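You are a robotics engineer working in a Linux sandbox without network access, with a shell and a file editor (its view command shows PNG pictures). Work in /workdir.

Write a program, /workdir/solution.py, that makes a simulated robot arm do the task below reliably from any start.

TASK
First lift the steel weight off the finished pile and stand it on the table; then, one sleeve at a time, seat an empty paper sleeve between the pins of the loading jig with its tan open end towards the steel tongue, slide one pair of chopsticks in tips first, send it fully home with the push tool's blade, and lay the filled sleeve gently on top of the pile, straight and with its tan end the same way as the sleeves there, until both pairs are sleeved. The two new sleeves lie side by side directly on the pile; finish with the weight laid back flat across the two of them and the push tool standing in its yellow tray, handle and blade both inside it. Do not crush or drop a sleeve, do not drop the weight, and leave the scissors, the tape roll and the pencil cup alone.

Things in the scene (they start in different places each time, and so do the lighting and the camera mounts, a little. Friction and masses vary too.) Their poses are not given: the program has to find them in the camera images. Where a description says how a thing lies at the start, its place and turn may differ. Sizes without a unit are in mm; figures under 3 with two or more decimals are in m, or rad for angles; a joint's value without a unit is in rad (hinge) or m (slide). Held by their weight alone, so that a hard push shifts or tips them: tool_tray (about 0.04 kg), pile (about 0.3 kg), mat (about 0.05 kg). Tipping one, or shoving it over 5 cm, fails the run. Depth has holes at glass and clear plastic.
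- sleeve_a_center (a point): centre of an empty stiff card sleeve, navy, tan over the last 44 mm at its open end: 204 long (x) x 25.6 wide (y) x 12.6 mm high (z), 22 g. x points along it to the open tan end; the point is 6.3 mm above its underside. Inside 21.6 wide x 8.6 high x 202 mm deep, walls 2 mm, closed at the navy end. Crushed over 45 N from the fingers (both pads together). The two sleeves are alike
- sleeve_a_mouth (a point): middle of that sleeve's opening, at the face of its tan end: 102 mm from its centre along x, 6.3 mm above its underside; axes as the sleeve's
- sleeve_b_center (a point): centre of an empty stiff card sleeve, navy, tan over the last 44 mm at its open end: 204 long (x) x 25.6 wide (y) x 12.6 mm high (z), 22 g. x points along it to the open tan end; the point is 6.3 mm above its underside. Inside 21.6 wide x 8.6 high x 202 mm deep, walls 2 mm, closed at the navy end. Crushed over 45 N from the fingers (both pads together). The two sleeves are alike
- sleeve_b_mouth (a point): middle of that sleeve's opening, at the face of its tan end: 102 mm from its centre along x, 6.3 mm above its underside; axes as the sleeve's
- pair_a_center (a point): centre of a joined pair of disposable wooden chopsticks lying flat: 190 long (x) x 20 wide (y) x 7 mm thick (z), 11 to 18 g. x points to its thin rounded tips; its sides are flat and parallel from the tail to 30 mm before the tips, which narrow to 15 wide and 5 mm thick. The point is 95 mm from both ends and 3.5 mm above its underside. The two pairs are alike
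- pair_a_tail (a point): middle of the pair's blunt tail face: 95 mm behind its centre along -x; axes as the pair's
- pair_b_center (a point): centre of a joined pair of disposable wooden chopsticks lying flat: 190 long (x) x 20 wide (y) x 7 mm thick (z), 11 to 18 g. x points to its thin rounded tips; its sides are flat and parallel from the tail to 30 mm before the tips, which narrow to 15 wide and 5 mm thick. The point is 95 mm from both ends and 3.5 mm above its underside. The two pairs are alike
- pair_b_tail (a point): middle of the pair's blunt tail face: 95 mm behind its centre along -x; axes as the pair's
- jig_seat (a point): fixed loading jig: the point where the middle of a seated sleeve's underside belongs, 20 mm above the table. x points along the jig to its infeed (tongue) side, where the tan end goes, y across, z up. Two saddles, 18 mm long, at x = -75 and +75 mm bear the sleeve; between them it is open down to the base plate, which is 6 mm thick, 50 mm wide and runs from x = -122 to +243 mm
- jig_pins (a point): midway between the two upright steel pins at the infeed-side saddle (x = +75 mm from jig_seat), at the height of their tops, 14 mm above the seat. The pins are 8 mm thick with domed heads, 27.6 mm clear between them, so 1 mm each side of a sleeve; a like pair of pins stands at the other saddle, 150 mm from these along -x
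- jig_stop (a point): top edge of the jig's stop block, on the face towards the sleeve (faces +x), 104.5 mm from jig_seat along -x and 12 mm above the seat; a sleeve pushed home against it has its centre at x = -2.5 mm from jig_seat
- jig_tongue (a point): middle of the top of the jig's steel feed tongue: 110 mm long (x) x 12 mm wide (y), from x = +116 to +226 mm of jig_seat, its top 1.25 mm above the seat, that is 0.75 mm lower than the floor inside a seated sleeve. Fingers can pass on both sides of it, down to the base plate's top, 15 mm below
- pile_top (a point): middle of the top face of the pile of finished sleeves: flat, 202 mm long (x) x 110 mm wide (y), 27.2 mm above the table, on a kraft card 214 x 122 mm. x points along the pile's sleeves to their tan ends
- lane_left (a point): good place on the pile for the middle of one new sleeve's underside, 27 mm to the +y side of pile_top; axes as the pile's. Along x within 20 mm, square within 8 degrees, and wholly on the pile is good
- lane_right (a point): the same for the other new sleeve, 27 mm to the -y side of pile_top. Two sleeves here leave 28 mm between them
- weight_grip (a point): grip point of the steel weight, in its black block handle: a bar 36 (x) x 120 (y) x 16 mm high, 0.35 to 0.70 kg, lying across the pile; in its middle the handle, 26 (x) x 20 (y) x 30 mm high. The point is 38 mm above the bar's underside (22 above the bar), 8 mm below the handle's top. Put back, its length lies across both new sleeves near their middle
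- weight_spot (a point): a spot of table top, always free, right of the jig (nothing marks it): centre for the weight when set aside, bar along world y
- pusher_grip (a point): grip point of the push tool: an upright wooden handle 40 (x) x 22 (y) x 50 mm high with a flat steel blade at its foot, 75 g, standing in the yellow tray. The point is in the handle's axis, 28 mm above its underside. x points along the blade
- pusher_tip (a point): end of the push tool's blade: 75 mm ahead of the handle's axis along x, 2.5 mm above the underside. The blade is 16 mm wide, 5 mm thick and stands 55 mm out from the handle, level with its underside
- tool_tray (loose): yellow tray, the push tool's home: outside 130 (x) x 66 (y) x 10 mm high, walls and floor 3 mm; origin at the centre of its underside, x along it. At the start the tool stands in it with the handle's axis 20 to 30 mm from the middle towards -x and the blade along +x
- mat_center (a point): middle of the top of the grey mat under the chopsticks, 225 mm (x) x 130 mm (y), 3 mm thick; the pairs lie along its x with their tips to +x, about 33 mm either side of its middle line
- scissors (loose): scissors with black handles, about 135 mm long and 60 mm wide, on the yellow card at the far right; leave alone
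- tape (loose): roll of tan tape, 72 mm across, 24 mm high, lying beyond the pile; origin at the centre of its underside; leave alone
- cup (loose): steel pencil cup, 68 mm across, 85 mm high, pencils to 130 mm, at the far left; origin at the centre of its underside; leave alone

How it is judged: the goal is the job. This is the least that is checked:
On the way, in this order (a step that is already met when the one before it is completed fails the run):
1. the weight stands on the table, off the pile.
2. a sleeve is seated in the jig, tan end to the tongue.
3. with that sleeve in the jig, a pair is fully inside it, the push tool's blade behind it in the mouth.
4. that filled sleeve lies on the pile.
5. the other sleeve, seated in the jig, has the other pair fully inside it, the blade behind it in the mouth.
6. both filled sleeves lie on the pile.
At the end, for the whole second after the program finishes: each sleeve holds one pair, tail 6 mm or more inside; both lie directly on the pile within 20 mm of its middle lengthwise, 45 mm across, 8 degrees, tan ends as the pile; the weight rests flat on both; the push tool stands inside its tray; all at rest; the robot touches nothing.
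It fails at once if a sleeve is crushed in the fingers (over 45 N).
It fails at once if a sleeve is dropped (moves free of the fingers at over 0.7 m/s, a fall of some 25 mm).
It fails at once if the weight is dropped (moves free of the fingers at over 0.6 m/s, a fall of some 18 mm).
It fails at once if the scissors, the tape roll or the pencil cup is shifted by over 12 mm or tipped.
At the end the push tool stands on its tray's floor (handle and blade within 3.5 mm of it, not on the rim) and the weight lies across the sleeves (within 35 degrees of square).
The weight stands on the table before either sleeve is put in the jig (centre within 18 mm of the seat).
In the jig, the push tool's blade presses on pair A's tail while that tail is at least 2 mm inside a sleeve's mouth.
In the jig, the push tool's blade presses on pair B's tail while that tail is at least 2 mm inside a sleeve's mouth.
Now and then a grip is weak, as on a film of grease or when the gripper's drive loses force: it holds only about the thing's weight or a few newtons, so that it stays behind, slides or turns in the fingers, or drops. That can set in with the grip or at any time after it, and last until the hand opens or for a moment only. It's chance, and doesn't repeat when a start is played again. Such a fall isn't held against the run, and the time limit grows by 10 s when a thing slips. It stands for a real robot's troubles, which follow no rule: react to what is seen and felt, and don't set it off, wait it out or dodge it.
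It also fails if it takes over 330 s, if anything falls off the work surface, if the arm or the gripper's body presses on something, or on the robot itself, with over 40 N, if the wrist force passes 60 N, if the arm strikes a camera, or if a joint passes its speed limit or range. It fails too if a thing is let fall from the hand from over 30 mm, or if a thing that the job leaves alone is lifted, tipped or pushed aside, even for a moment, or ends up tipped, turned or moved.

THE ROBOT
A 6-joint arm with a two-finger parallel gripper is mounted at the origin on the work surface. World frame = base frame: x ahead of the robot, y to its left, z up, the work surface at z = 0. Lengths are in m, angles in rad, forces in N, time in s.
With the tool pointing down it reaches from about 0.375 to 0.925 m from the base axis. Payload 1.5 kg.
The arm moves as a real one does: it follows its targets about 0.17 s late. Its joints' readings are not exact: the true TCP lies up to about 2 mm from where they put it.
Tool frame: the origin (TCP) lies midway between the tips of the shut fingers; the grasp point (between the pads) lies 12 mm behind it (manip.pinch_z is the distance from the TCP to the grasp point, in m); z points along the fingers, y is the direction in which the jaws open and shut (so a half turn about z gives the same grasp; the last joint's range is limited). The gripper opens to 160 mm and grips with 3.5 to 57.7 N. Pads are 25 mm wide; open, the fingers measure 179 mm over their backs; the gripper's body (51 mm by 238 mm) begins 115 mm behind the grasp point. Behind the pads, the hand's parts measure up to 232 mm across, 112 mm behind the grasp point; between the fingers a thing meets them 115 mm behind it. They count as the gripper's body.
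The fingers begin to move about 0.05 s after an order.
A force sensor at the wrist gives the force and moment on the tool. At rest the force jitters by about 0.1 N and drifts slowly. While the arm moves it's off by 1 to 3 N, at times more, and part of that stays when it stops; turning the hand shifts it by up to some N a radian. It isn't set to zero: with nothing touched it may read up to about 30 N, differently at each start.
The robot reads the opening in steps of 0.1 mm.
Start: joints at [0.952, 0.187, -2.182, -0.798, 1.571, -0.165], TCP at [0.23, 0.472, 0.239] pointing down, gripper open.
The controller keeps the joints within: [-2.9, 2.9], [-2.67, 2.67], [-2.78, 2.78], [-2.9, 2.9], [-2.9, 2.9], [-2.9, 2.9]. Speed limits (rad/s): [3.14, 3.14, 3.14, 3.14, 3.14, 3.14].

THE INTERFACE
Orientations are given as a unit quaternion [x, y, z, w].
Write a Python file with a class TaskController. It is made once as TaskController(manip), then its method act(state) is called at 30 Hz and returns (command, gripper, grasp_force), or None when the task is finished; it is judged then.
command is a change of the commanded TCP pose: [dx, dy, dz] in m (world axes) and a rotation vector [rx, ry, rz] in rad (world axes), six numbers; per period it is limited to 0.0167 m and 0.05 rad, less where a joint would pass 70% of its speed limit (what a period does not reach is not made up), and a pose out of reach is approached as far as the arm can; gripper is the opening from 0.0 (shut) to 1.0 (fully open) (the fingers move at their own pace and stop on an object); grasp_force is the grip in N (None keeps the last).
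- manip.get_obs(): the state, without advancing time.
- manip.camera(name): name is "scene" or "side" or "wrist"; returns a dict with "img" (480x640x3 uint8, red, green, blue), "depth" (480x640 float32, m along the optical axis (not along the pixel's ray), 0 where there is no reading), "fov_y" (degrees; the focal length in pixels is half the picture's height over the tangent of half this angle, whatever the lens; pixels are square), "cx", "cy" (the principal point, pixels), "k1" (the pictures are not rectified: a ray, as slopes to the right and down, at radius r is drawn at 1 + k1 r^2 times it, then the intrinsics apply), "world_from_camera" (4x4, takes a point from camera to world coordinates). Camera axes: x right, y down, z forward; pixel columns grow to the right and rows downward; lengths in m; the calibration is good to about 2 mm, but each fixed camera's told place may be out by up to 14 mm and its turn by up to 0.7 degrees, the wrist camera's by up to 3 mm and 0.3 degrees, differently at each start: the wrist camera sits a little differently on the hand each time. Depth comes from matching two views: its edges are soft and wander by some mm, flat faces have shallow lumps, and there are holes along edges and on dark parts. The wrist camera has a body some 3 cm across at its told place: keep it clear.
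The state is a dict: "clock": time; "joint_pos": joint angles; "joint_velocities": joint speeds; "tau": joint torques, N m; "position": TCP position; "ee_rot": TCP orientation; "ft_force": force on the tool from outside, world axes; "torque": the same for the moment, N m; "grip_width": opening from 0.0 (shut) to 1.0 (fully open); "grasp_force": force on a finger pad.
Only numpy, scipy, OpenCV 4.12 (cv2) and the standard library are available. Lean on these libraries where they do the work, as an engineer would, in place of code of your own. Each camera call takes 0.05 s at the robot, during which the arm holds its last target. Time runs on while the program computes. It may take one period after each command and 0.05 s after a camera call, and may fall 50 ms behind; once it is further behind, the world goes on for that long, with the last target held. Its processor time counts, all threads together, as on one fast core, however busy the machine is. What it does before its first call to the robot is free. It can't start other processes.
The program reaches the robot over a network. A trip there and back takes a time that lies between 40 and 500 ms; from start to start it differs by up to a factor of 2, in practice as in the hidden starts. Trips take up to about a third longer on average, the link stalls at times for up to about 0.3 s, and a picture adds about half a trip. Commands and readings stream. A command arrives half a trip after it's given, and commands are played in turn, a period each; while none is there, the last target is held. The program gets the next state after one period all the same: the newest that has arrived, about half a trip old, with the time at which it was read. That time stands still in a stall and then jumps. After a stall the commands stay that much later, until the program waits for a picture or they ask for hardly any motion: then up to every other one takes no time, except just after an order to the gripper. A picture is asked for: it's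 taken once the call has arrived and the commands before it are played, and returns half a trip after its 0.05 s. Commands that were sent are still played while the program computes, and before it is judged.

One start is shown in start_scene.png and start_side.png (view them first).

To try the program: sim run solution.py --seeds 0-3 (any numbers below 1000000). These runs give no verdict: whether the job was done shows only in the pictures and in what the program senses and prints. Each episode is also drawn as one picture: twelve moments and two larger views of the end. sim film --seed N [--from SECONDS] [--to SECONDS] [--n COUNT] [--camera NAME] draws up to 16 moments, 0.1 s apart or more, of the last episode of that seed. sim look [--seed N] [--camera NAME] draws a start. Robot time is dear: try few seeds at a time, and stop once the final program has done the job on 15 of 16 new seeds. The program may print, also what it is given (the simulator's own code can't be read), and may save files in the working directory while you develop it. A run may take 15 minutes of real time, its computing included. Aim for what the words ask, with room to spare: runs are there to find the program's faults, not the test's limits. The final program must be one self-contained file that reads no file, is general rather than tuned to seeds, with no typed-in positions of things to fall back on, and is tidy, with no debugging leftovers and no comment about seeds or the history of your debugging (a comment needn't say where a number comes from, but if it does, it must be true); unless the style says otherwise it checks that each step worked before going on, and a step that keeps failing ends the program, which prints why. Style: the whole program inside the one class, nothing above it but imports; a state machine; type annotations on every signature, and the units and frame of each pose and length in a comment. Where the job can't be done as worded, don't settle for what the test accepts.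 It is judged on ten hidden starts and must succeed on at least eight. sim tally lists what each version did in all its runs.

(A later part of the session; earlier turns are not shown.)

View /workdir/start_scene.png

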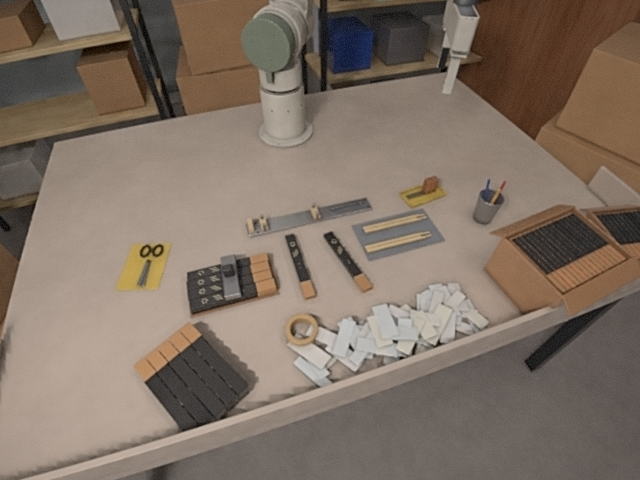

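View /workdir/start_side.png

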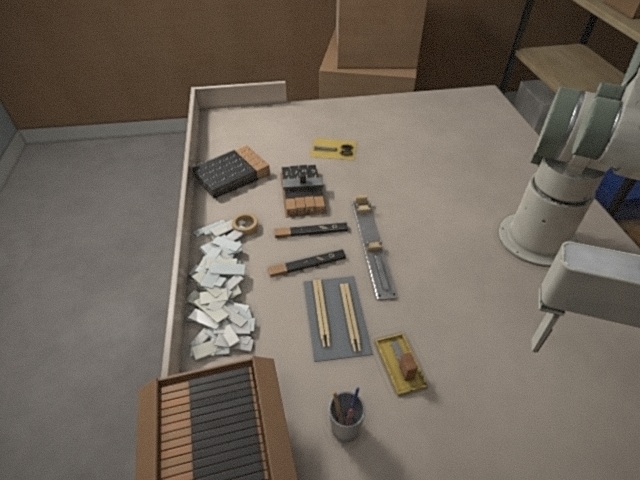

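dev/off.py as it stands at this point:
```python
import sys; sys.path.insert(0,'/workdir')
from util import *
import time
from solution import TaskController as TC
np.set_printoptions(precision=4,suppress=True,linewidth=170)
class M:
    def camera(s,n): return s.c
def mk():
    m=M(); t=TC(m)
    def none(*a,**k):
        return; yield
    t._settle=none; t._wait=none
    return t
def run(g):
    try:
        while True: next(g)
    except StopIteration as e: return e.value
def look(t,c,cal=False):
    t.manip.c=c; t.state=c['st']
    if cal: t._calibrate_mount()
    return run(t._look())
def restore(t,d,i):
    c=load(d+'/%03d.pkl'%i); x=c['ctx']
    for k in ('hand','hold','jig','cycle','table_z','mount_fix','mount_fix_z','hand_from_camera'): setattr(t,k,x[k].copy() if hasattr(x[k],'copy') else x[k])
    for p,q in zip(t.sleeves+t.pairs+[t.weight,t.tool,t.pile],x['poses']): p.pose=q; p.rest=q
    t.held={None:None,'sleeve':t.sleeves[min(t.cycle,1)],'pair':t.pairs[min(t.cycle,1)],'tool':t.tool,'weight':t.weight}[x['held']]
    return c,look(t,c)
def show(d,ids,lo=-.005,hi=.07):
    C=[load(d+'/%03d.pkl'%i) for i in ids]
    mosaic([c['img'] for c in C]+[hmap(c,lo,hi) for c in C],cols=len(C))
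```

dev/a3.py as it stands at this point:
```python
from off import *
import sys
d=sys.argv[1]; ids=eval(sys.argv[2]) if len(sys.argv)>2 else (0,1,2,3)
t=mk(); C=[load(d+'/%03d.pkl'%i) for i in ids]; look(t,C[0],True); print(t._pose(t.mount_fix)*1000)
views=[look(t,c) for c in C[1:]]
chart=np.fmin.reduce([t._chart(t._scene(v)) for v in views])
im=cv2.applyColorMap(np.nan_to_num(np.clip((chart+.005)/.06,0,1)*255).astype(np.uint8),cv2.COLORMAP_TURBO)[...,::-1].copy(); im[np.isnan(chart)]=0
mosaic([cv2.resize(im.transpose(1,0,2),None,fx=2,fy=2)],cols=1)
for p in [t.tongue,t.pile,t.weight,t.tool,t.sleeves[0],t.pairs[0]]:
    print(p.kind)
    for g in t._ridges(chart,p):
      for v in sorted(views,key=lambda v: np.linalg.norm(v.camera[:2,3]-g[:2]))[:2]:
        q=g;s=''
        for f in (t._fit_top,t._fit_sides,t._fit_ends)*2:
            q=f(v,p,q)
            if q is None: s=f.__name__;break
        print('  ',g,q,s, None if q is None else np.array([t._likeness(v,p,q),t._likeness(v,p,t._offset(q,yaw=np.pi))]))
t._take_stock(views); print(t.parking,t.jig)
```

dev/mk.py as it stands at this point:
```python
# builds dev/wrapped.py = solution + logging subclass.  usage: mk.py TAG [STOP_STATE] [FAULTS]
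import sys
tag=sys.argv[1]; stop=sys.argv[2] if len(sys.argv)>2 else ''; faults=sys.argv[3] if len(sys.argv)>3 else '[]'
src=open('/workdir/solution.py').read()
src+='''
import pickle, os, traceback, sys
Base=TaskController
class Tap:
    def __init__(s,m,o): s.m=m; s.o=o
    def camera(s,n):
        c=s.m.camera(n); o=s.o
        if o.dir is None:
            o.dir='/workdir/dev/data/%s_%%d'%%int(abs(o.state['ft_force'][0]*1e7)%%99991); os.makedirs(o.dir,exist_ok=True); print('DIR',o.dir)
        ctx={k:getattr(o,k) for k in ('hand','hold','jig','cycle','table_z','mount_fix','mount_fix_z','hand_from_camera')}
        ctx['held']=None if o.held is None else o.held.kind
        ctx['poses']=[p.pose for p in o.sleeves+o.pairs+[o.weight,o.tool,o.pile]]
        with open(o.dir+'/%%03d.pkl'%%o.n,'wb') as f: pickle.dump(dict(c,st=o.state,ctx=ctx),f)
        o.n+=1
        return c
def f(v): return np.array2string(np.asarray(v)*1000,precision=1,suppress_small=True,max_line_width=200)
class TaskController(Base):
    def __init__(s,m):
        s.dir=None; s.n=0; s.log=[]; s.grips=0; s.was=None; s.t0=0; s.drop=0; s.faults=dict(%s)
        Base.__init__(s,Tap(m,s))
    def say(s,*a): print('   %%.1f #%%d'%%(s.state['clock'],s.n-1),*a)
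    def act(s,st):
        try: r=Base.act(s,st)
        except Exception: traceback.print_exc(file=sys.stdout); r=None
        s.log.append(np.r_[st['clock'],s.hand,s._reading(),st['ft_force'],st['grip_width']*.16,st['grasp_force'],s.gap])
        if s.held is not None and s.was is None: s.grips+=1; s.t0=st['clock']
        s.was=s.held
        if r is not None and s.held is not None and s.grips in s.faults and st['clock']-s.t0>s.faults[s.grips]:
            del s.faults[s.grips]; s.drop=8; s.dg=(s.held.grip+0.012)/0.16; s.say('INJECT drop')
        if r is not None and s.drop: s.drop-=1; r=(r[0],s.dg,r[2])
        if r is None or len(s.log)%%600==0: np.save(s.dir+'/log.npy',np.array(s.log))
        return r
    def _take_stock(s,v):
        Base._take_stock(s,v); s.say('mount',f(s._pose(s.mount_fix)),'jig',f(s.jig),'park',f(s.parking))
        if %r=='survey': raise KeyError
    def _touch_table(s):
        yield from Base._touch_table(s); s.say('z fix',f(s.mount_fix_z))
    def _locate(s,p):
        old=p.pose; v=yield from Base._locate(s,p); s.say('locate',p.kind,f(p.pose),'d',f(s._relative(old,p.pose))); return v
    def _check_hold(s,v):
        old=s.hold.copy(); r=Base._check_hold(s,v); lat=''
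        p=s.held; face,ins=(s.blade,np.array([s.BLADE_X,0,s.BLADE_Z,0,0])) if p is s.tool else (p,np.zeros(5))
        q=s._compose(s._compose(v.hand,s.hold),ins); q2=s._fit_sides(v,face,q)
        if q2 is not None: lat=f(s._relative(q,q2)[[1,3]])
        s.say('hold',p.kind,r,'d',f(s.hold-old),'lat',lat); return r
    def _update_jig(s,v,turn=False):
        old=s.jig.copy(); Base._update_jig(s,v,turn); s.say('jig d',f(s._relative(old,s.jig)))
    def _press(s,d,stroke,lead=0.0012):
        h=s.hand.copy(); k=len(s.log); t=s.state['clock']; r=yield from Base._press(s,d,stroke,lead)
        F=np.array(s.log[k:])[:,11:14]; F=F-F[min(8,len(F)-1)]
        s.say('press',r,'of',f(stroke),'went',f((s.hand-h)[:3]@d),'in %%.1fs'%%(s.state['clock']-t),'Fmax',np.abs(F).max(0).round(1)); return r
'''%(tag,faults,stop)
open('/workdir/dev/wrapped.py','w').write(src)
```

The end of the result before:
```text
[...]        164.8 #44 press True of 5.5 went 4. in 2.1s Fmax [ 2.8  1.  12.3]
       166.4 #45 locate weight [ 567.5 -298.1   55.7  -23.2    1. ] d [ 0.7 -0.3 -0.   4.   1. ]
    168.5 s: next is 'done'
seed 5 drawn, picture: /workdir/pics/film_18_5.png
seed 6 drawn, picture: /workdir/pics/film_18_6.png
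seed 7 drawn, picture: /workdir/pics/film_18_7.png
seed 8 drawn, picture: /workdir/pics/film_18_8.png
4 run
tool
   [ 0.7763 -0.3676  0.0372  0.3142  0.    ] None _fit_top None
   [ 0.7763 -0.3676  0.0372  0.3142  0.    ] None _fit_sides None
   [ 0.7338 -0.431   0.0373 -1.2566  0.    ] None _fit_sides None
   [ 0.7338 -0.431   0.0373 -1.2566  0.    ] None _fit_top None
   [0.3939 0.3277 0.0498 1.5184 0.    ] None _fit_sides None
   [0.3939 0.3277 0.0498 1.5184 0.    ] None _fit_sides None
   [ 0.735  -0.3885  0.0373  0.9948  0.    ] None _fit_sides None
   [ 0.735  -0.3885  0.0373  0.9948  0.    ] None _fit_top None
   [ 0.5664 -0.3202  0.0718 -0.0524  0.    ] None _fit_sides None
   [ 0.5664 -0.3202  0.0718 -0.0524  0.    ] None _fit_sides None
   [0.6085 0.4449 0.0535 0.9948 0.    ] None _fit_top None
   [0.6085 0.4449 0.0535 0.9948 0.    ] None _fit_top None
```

```bash
cd /workdir/dev; python3 -c "
from off import *
show('d_30221',[1])
t=mk()
c,v=restore(t,'d_30221',1)
p=t._fit_top(v,t.tool,np.array([0.3939,0.3277,0.0498,1.5184,0]));print(p)
np.set_printoptions(precision=0,linewidth=200)
print(t._patch(v,p,np.arange(-.024,.025,.004),np.arange(-.026,.027,.002))[...,2]*1000)
"
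python3 - <<'E'
s=open('mk.py').read()
s=s.replace("s.grips+=1; s.t0=st['clock']","s.due=(s.faults.get(s.held.kind) or [None]).pop(0); s.t0=st['clock']")
s=s.replace("s.grips in s.faults and st['clock']-s.t0>s.faults[s.grips]:","s.due is not None and st['clock']-s.t0>s.due:")
s=s.replace("del s.faults[s.grips];","s.due=None;").replace("s.grips=0;","s.due=None;")
open('mk.py','w').write(s)
E
cd ..; python3 dev/mk.py e '' "dict(weight=[1.15,None,1.3],sleeve=[1.7,None,1.5,None,2.3],pair=[2.0,None,4.6],tool=[1.3,None,4.0])"; time sim run dev/wrapped.py --seeds 9-10 > dev/out_e.txt; grep -v 'press\|jig d\|hold.*True' dev/out_e.txt
```

```text
[ 0.3939  0.3277  0.0531  1.5184 -0.0131]
[[-49. -47. -46. -45. -45. -45. -45. -45. -45. -48. -49. -49. -49. -50. -50. -50. -48. -37.  53. 184. 252. 278. 285. 287. 289. 292. 294.]
 [-49. -47. -46. -45. -45. -45. -44. -43. -43. -45. -47. -48. -48. -48. -48. -47. -45. -39. -22.  nan 257. 274. 283. 286. 288. 290. 293.]
 [-49. -48. -45. -41. -36. -29. -21. -16. -14. -15. -15. -15. -15. -14. -12. -12. -15. -29. -37.  nan  nan  nan  nan 281. 284. 287. 290.]
 [-48. -44. -37. -29. -20. -12.  -5.  -2.  -1.  -0.   0.  -1.  -0.  -0.  -0.  -1.  -5. -23. -40. -40.  nan  nan  nan  nan 281. 285. 288.]
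 [-48. -43. -35. -28. -20. -13.  -6.  -3.  -1.   0.   0.  -0.  -0.  -0.  -0.  -0.  -4. -18. -32. -31.  nan  nan 278. 283. 287. 289. 290.]
 [-48. -43. -36. -28. -21. -14.  -8.  -3.  -1.   0.   0.   0.   0.   0.   0.  -0.  -3. -10.  nan  nan 257. 275. 282. 285. 288. 290. 292.]
 [-49. -45. -38. -30. -22. -15.  -9.  -4.  -1.  -0.   0.   0.   0.   1.   0.   0.  -1.  -4.  nan  nan 275. 280. 284. 287. 289. 291. 293.]
 [-50. -47. -40. -32. -24. -16.  -9.  -4.  -2.  -1.  -0.   0.   0.   0.   0.   0.   0.  -4.  -7.  nan 275. 280. 284. 287. 289. 291. 293.]
 [-50. -47. -41. -33. -24. -16.  -9.  -4.  -2.  -1.  -0.  -0.   0.   0.   0.   0.  -0.  -1.   3.  nan 265. 278. 283. 286. 288. 290. 292.]
 [-50. -48. -42. -33. -24. -15.  -8.  -3.  -1.  -1.  -1.  -0.  -0.   0.   1.   1.  -0.  -1.  -6.  nan  nan 240. 255. 257. 264.  nan 287.]
 [-50. -49. -44. -36. -28. -19. -11.  -5.  -2.  -1.  -0.  -0.  -0.  -0.  -0.  -1.  -1.  -3.  -9. -26. -40. -42. -37. -33. -34. -40. -41.]
 [-51. -50. -49. -46. -42. -37. -31. -24. -17. -11.  -9.  -9.  -9. -12. -19. -23. -26. -26. -33. -42. -48. -49. -48. -47. -47. -50. -52.]
 [-51. -51. -50. -50. -50. -50. -49. -47. -45. -42. -42. -44. -46. -47. -48. -49. -49. -50. -50. -50. -50. -50. -48. -47. -48. -51. -53.]]
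seed 9: ran (204.97 s, 4.57 s of it while the program computed)
  peaks (forces smoothed over 0.04 s; joint_speed as a share of its limit): {'wrist_N': 20.59, 'joint_speed': 0.5}
  printed:
    DIR /workdir/dev/data/e_34328
       7.2 #3 mount [ 0.5  1.3  0.   0.6 -0. ] jig [ 440.1 -142.1   20.  1618.9   -0. ] park [ 460. -342.]
       13.7 #4 z fix -2.1
    13.7 s: next is 'park weight'
       15.7 #5 locate weight [ 590.9 -265.    43.1    4.4    1.6] d [ 1.2  0.   0.  -1.4  1.6]
       19.1 #5 INJECT drop
    19.6 s: 'park weight' failed: the weight slipped out of the fingers
       22.2 #7 locate weight [ 481.  -319.1   29.5  -22.1 -232.3] d [  17.9   22.2   -6.5  -24.  -231.9]
       30.9 #9 locate weight [ 460.3 -342.5   16.   -20.1    0.8] d [ 0.3 -0.5  0.1  2.   0.8]
    30.9 s: next is 'measure jig'
    33.1 s: next is 'seat sleeve'
       35.3 #11 locate sleeve [621.6 -45.9  12.6  87.6   0.7] d [ 0.9 -0.6  0.1 -0.6  0.7]
       39.4 #11 INJECT drop
    39.9 s: 'seat sleeve' failed: the sleeve slipped out of the fingers
    72.7 s: 'seat sleeve' failed: the sleeve cannot be measured from close by
    114.0 s: 'seat sleeve' failed: the sleeve cannot be measured from close by
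    147.5 s: 'seat sleeve' failed: the sleeve cannot be measured from close by
    161.9 s: 'seat sleeve' failed: the sleeve is nowhere to be seen
    203.3 s: 'seat sleeve' failed: the sleeve cannot be measured from close by
    giving up: 'seat sleeve' failed 6 times in a row
seed 10: ran (144.07 s, 2.24 s of it while the program computed)
  peaks (forces smoothed over 0.04 s; joint_speed as a share of its limit): {'wrist_N': 21.09, 'joint_speed': 0.46}
  printed:
    DIR /workdir/dev/data/e_19551
    7.2 s: 'survey' failed: a tool was not found
       17.9 #7 mount [ 2.6 -1.9  0.  -1.5 -0. ] jig [ 421.6  -98.1   20.  1516.1   -0. ] park [ 392. -296.]
       24.0 #8 z fix 0.4
    24.0 s: next is 'park weight'
       26.0 #9 locate weight [ 535.  -259.6   43.2   52.7    1.8] d [-0.4 -0.2 -0.   9.   1.8]
       29.4 #9 INJECT drop
    29.9 s: 'park weight' failed: the weight slipped out of the fingers
       31.9 #10 locate weight [ 418.8 -283.3   16.    24.7    0.7] d [ 23.   11.9 -20.1 -26.    1.9]
       40.1 #12 locate weight [ 392.4 -296.7   16.    31.7    2. ] d [ 0.3 -0.7 -0.1  7.   2. ]
    40.1 s: next is 'measure jig'
    42.1 s: next is 'seat sleeve'
       44.2 #14 locate sleeve [642.5 -36.9  12.5 150.    0.1] d [ 0.2 -0.   0.   1.8  0.1]
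       48.2 #14 INJECT drop
    48.7 s: 'seat sleeve' failed: the sleeve slipped out of the fingers
       52.0 #16 locate sleeve [ 485.2  -77.    28.9 1112.9   36.6] d [  22.1  -48.5   -3.7 -326.5   35.6]
       59.7 #18 locate sleeve [ 420.6  -95.1   32.5 1513.2    1. ] d [ 0.1  0.2 -0.6 -4.3  1. ]
    59.7 s: next is 'insert pair'
       62.0 #19 locate pair [ 529.6  272.3    9.9 1609.5    0.6] d [-0.2  0.3  0.3 -2.3  0.6]
       66.3 #19 INJECT drop
    66.8 s: 'insert pair' failed: the pair slipped out of the fingers
       70.0 #21 locate pair [487.3 203.2   9.6 284.9 -29. ] d [  8.1  17.9 -17.4 397.4 -30.3]
       81.3 #23 locate pair [  427.8    24.2    28.7 -1620.3    -4.4] d [-0.1  0.  -1.4  3.8 -4.4]
    81.3 s: next is 'push home'
       83.4 #24 locate tool [  400.9   336.8    52.9 -1735.7    -6. ] d [ 1.4 -0.3  0.4  6.2 -6. ]
       87.0 #24 INJECT drop
    87.5 s: 'push home' failed: the tool slipped out of the fingers
    96.8 s: 'push home' failed: the tool is nowhere to be seen
    108.6 s: 'push home' failed: the tool is nowhere to be seen
    119.8 s: 'push home' failed: the tool is nowhere to be seen
    131.0 s: 'push home' failed: the tool is nowhere to be seen
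    142.4 s: 'push home' failed: the tool is nowhere to be seen
    giving up: 'push home' failed 6 times in a row
seed 9 drawn, picture: /workdir/pics/film_20_9.png
seed 10 drawn, picture: /workdir/pics/film_20_10.png
2 run

real	2m56.512s
user	0m0.029s
sys	0m0.000s
```

```bash
cd /workdir/dev; python3 -c "
from off import *
C=[load(d+'/%03d.pkl'%i) for d,i in (('e_34328',6),('e_34328',12),('e_34328',14),('e_19551',25))]
mosaic([c['img'] for c in C]+[hmap(c,-.005,.07) for c in C],cols=4)"; python3 a3.py e_19551 2>&1| grep -A12 '^tool'
```

View /workdir/m.png

```text
tool
   [ 0.764  -0.3752  0.0371  0.3142  0.    ] None _fit_top None
   [ 0.764  -0.3752  0.0371  0.3142  0.    ] None _fit_sides None
   [ 0.7334 -0.4291  0.0373 -1.3614  0.    ] None _fit_sides None
   [ 0.7334 -0.4291  0.0373 -1.3614  0.    ] None _fit_top None
   [0.3998 0.3393 0.0476 1.4661 0.    ] [0.4024 0.3384 0.0528 1.5501 0.0116]  [0.     0.9324]
   [0.3998 0.3393 0.0476 1.4661 0.    ] None _fit_sides None
   [ 0.7496 -0.3824  0.037   0.6807  0.    ] None _fit_top None
   [ 0.7496 -0.3824  0.037   0.6807  0.    ] None _fit_sides None
   [ 0.5732  0.4592  0.0616 -1.4661  0.    ] None _fit_sides None
   [ 0.5732  0.4592  0.0616 -1.4661  0.    ] None _fit_top None
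   [ 0.7824 -0.3665  0.0374  0.8378  0.    ] None _fit_top None
   [ 0.7824 -0.3665  0.0374  0.8378  0.    ] None _fit_sides None
```

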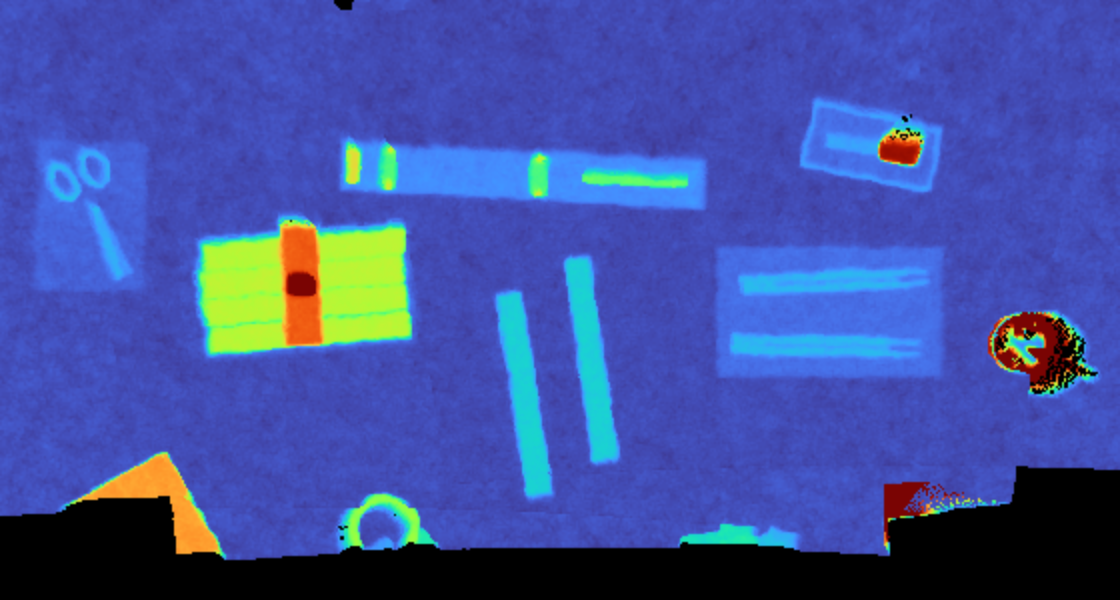

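```bash
cd /workdir/dev; python3 -c "
from off import *
C=[load(d+'/%03d.pkl'%i) for d,i in (('e_34328',6),('e_34328',12),('e_34328',14),('e_19551',25))]
mosaic([c['img'] for c in C]+[hmap(c,-.005,.07) for c in C],cols=4)"
```

View /workdir/m.png

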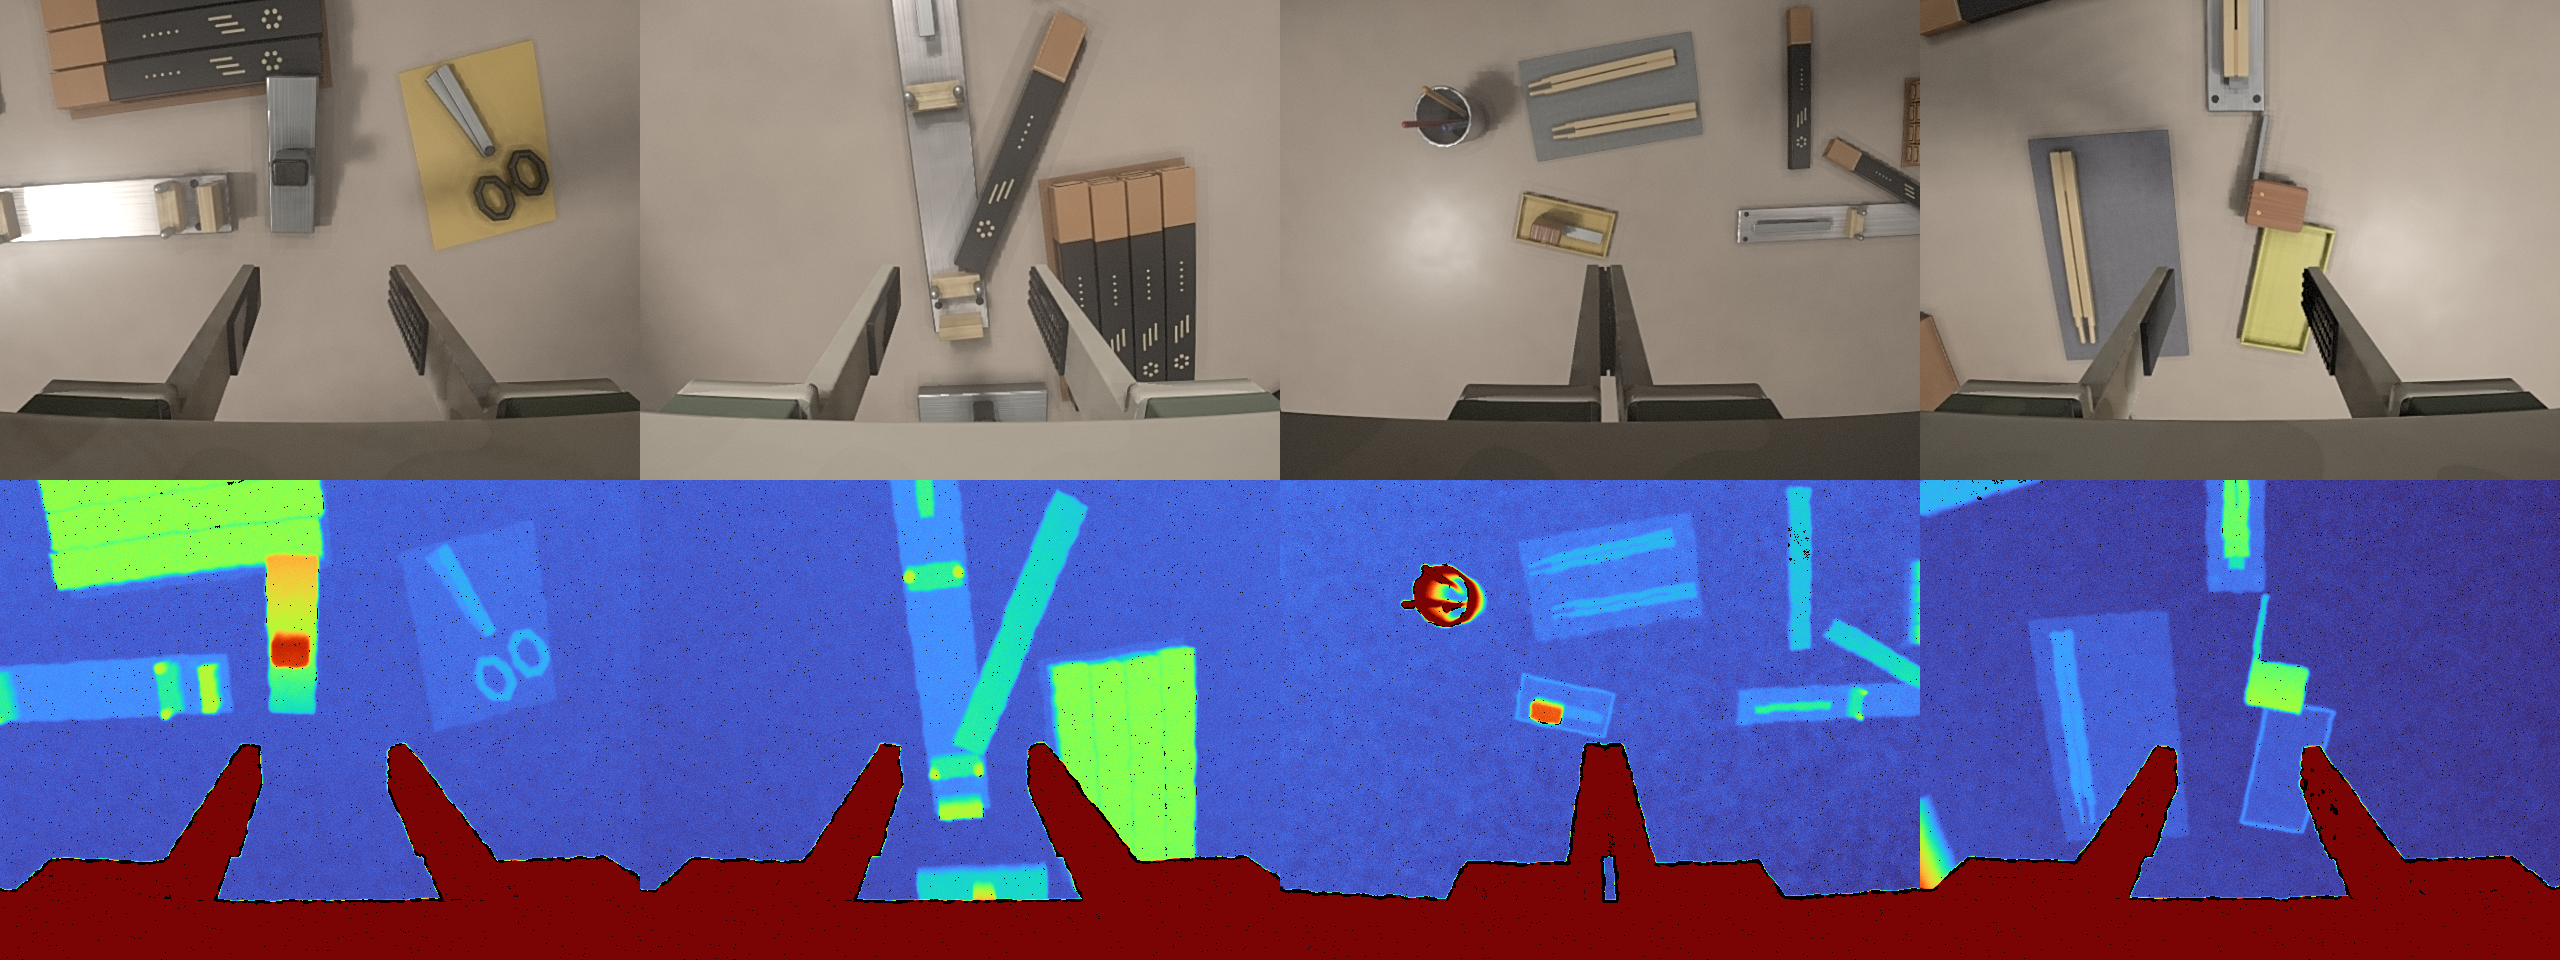

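```bash
cd /workdir/dev; cat > weak.py <<'E'
import numpy as np,glob,sys
n=0
for f in sorted(sum([glob.glob('data/%s_*/log.npy'%t) for t in sys.argv[1:]],[])):
    L=np.load(f); shut=(L[:,16]==0)&(L[:,0]>14.5); i=0
    idx=np.flatnonzero(np.diff(np.r_[0,shut,0].astype(int))).reshape(-1,2)
    for a,b in idx:
        F=L[a:b,15]; 
        if F.max()<1 : continue
        n+=1; k=np.argmax(F>0.9*F.max()); w=np.flatnonzero(F[k:]<0.6*F.max()); g=L[a+k:b,14]*1000
        if len(w): print(f,'t',L[a,0].round(1),'len',(L[b-1,0]-L[a,0]).round(1),'F',F.max().round(0),'weak from',round(w[0]/30,2),'to',round(w[-1]/30,2),'min',F[k:].min().round(1),'gap',g[3].round(1),g.min().round(1))
print(n,'grasps')
E
python3 weak.py a b c d; grep -h hold out_d.txt | awk '{s=$0; gsub(/[\[\]]/," ",s); split(s,a," "); if (a[7]^2>2||a[9]^2>1.5||a[11]^2>100) print}'
```

```text
data/c_78324/log.npy t 55.9 len 0.5 F 22.0 weak from 0.2 to 0.27 min 2.4 gap 21.9 21.9
data/c_78324/log.npy t 122.7 len 12.1 F 15.0 weak from 2.8 to 2.8 min 3.5 gap 19.7 19.3
data/c_85706/log.npy t 92.7 len 0.6 F 10.0 weak from 0.2 to 0.4 min 4.6 gap 25.5 25.5
data/c_85706/log.npy t 126.6 len 0.5 F 15.0 weak from 0.2 to 0.27 min 5.3 gap 19.7 19.7
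data/c_85706/log.npy t 130.7 len 0.5 F 15.0 weak from 0.2 to 0.27 min 2.8 gap 19.7 19.7
data/c_91351/log.npy t 90.4 len 0.7 F 10.0 weak from 0.2 to 0.47 min 3.4 gap 25.5 25.5
data/d_30221/log.npy t 14.5 len 10.3 F 9.0 weak from 0.4 to 0.47 min 4.8 gap 0.4 0.4
data/d_30221/log.npy t 88.5 len 0.4 F 10.0 weak from 0.2 to 0.23 min 3.4 gap 25.5 25.5
data/d_68233/log.npy t 43.1 len 8.7 F 15.0 weak from 1.7 to 1.77 min 1.1 gap 19.7 19.3
82 grasps
       47.9 #13 hold pair True d [ -0.7   0.2  -2.9   0.  -16.5] lat [0.  0.7]
```

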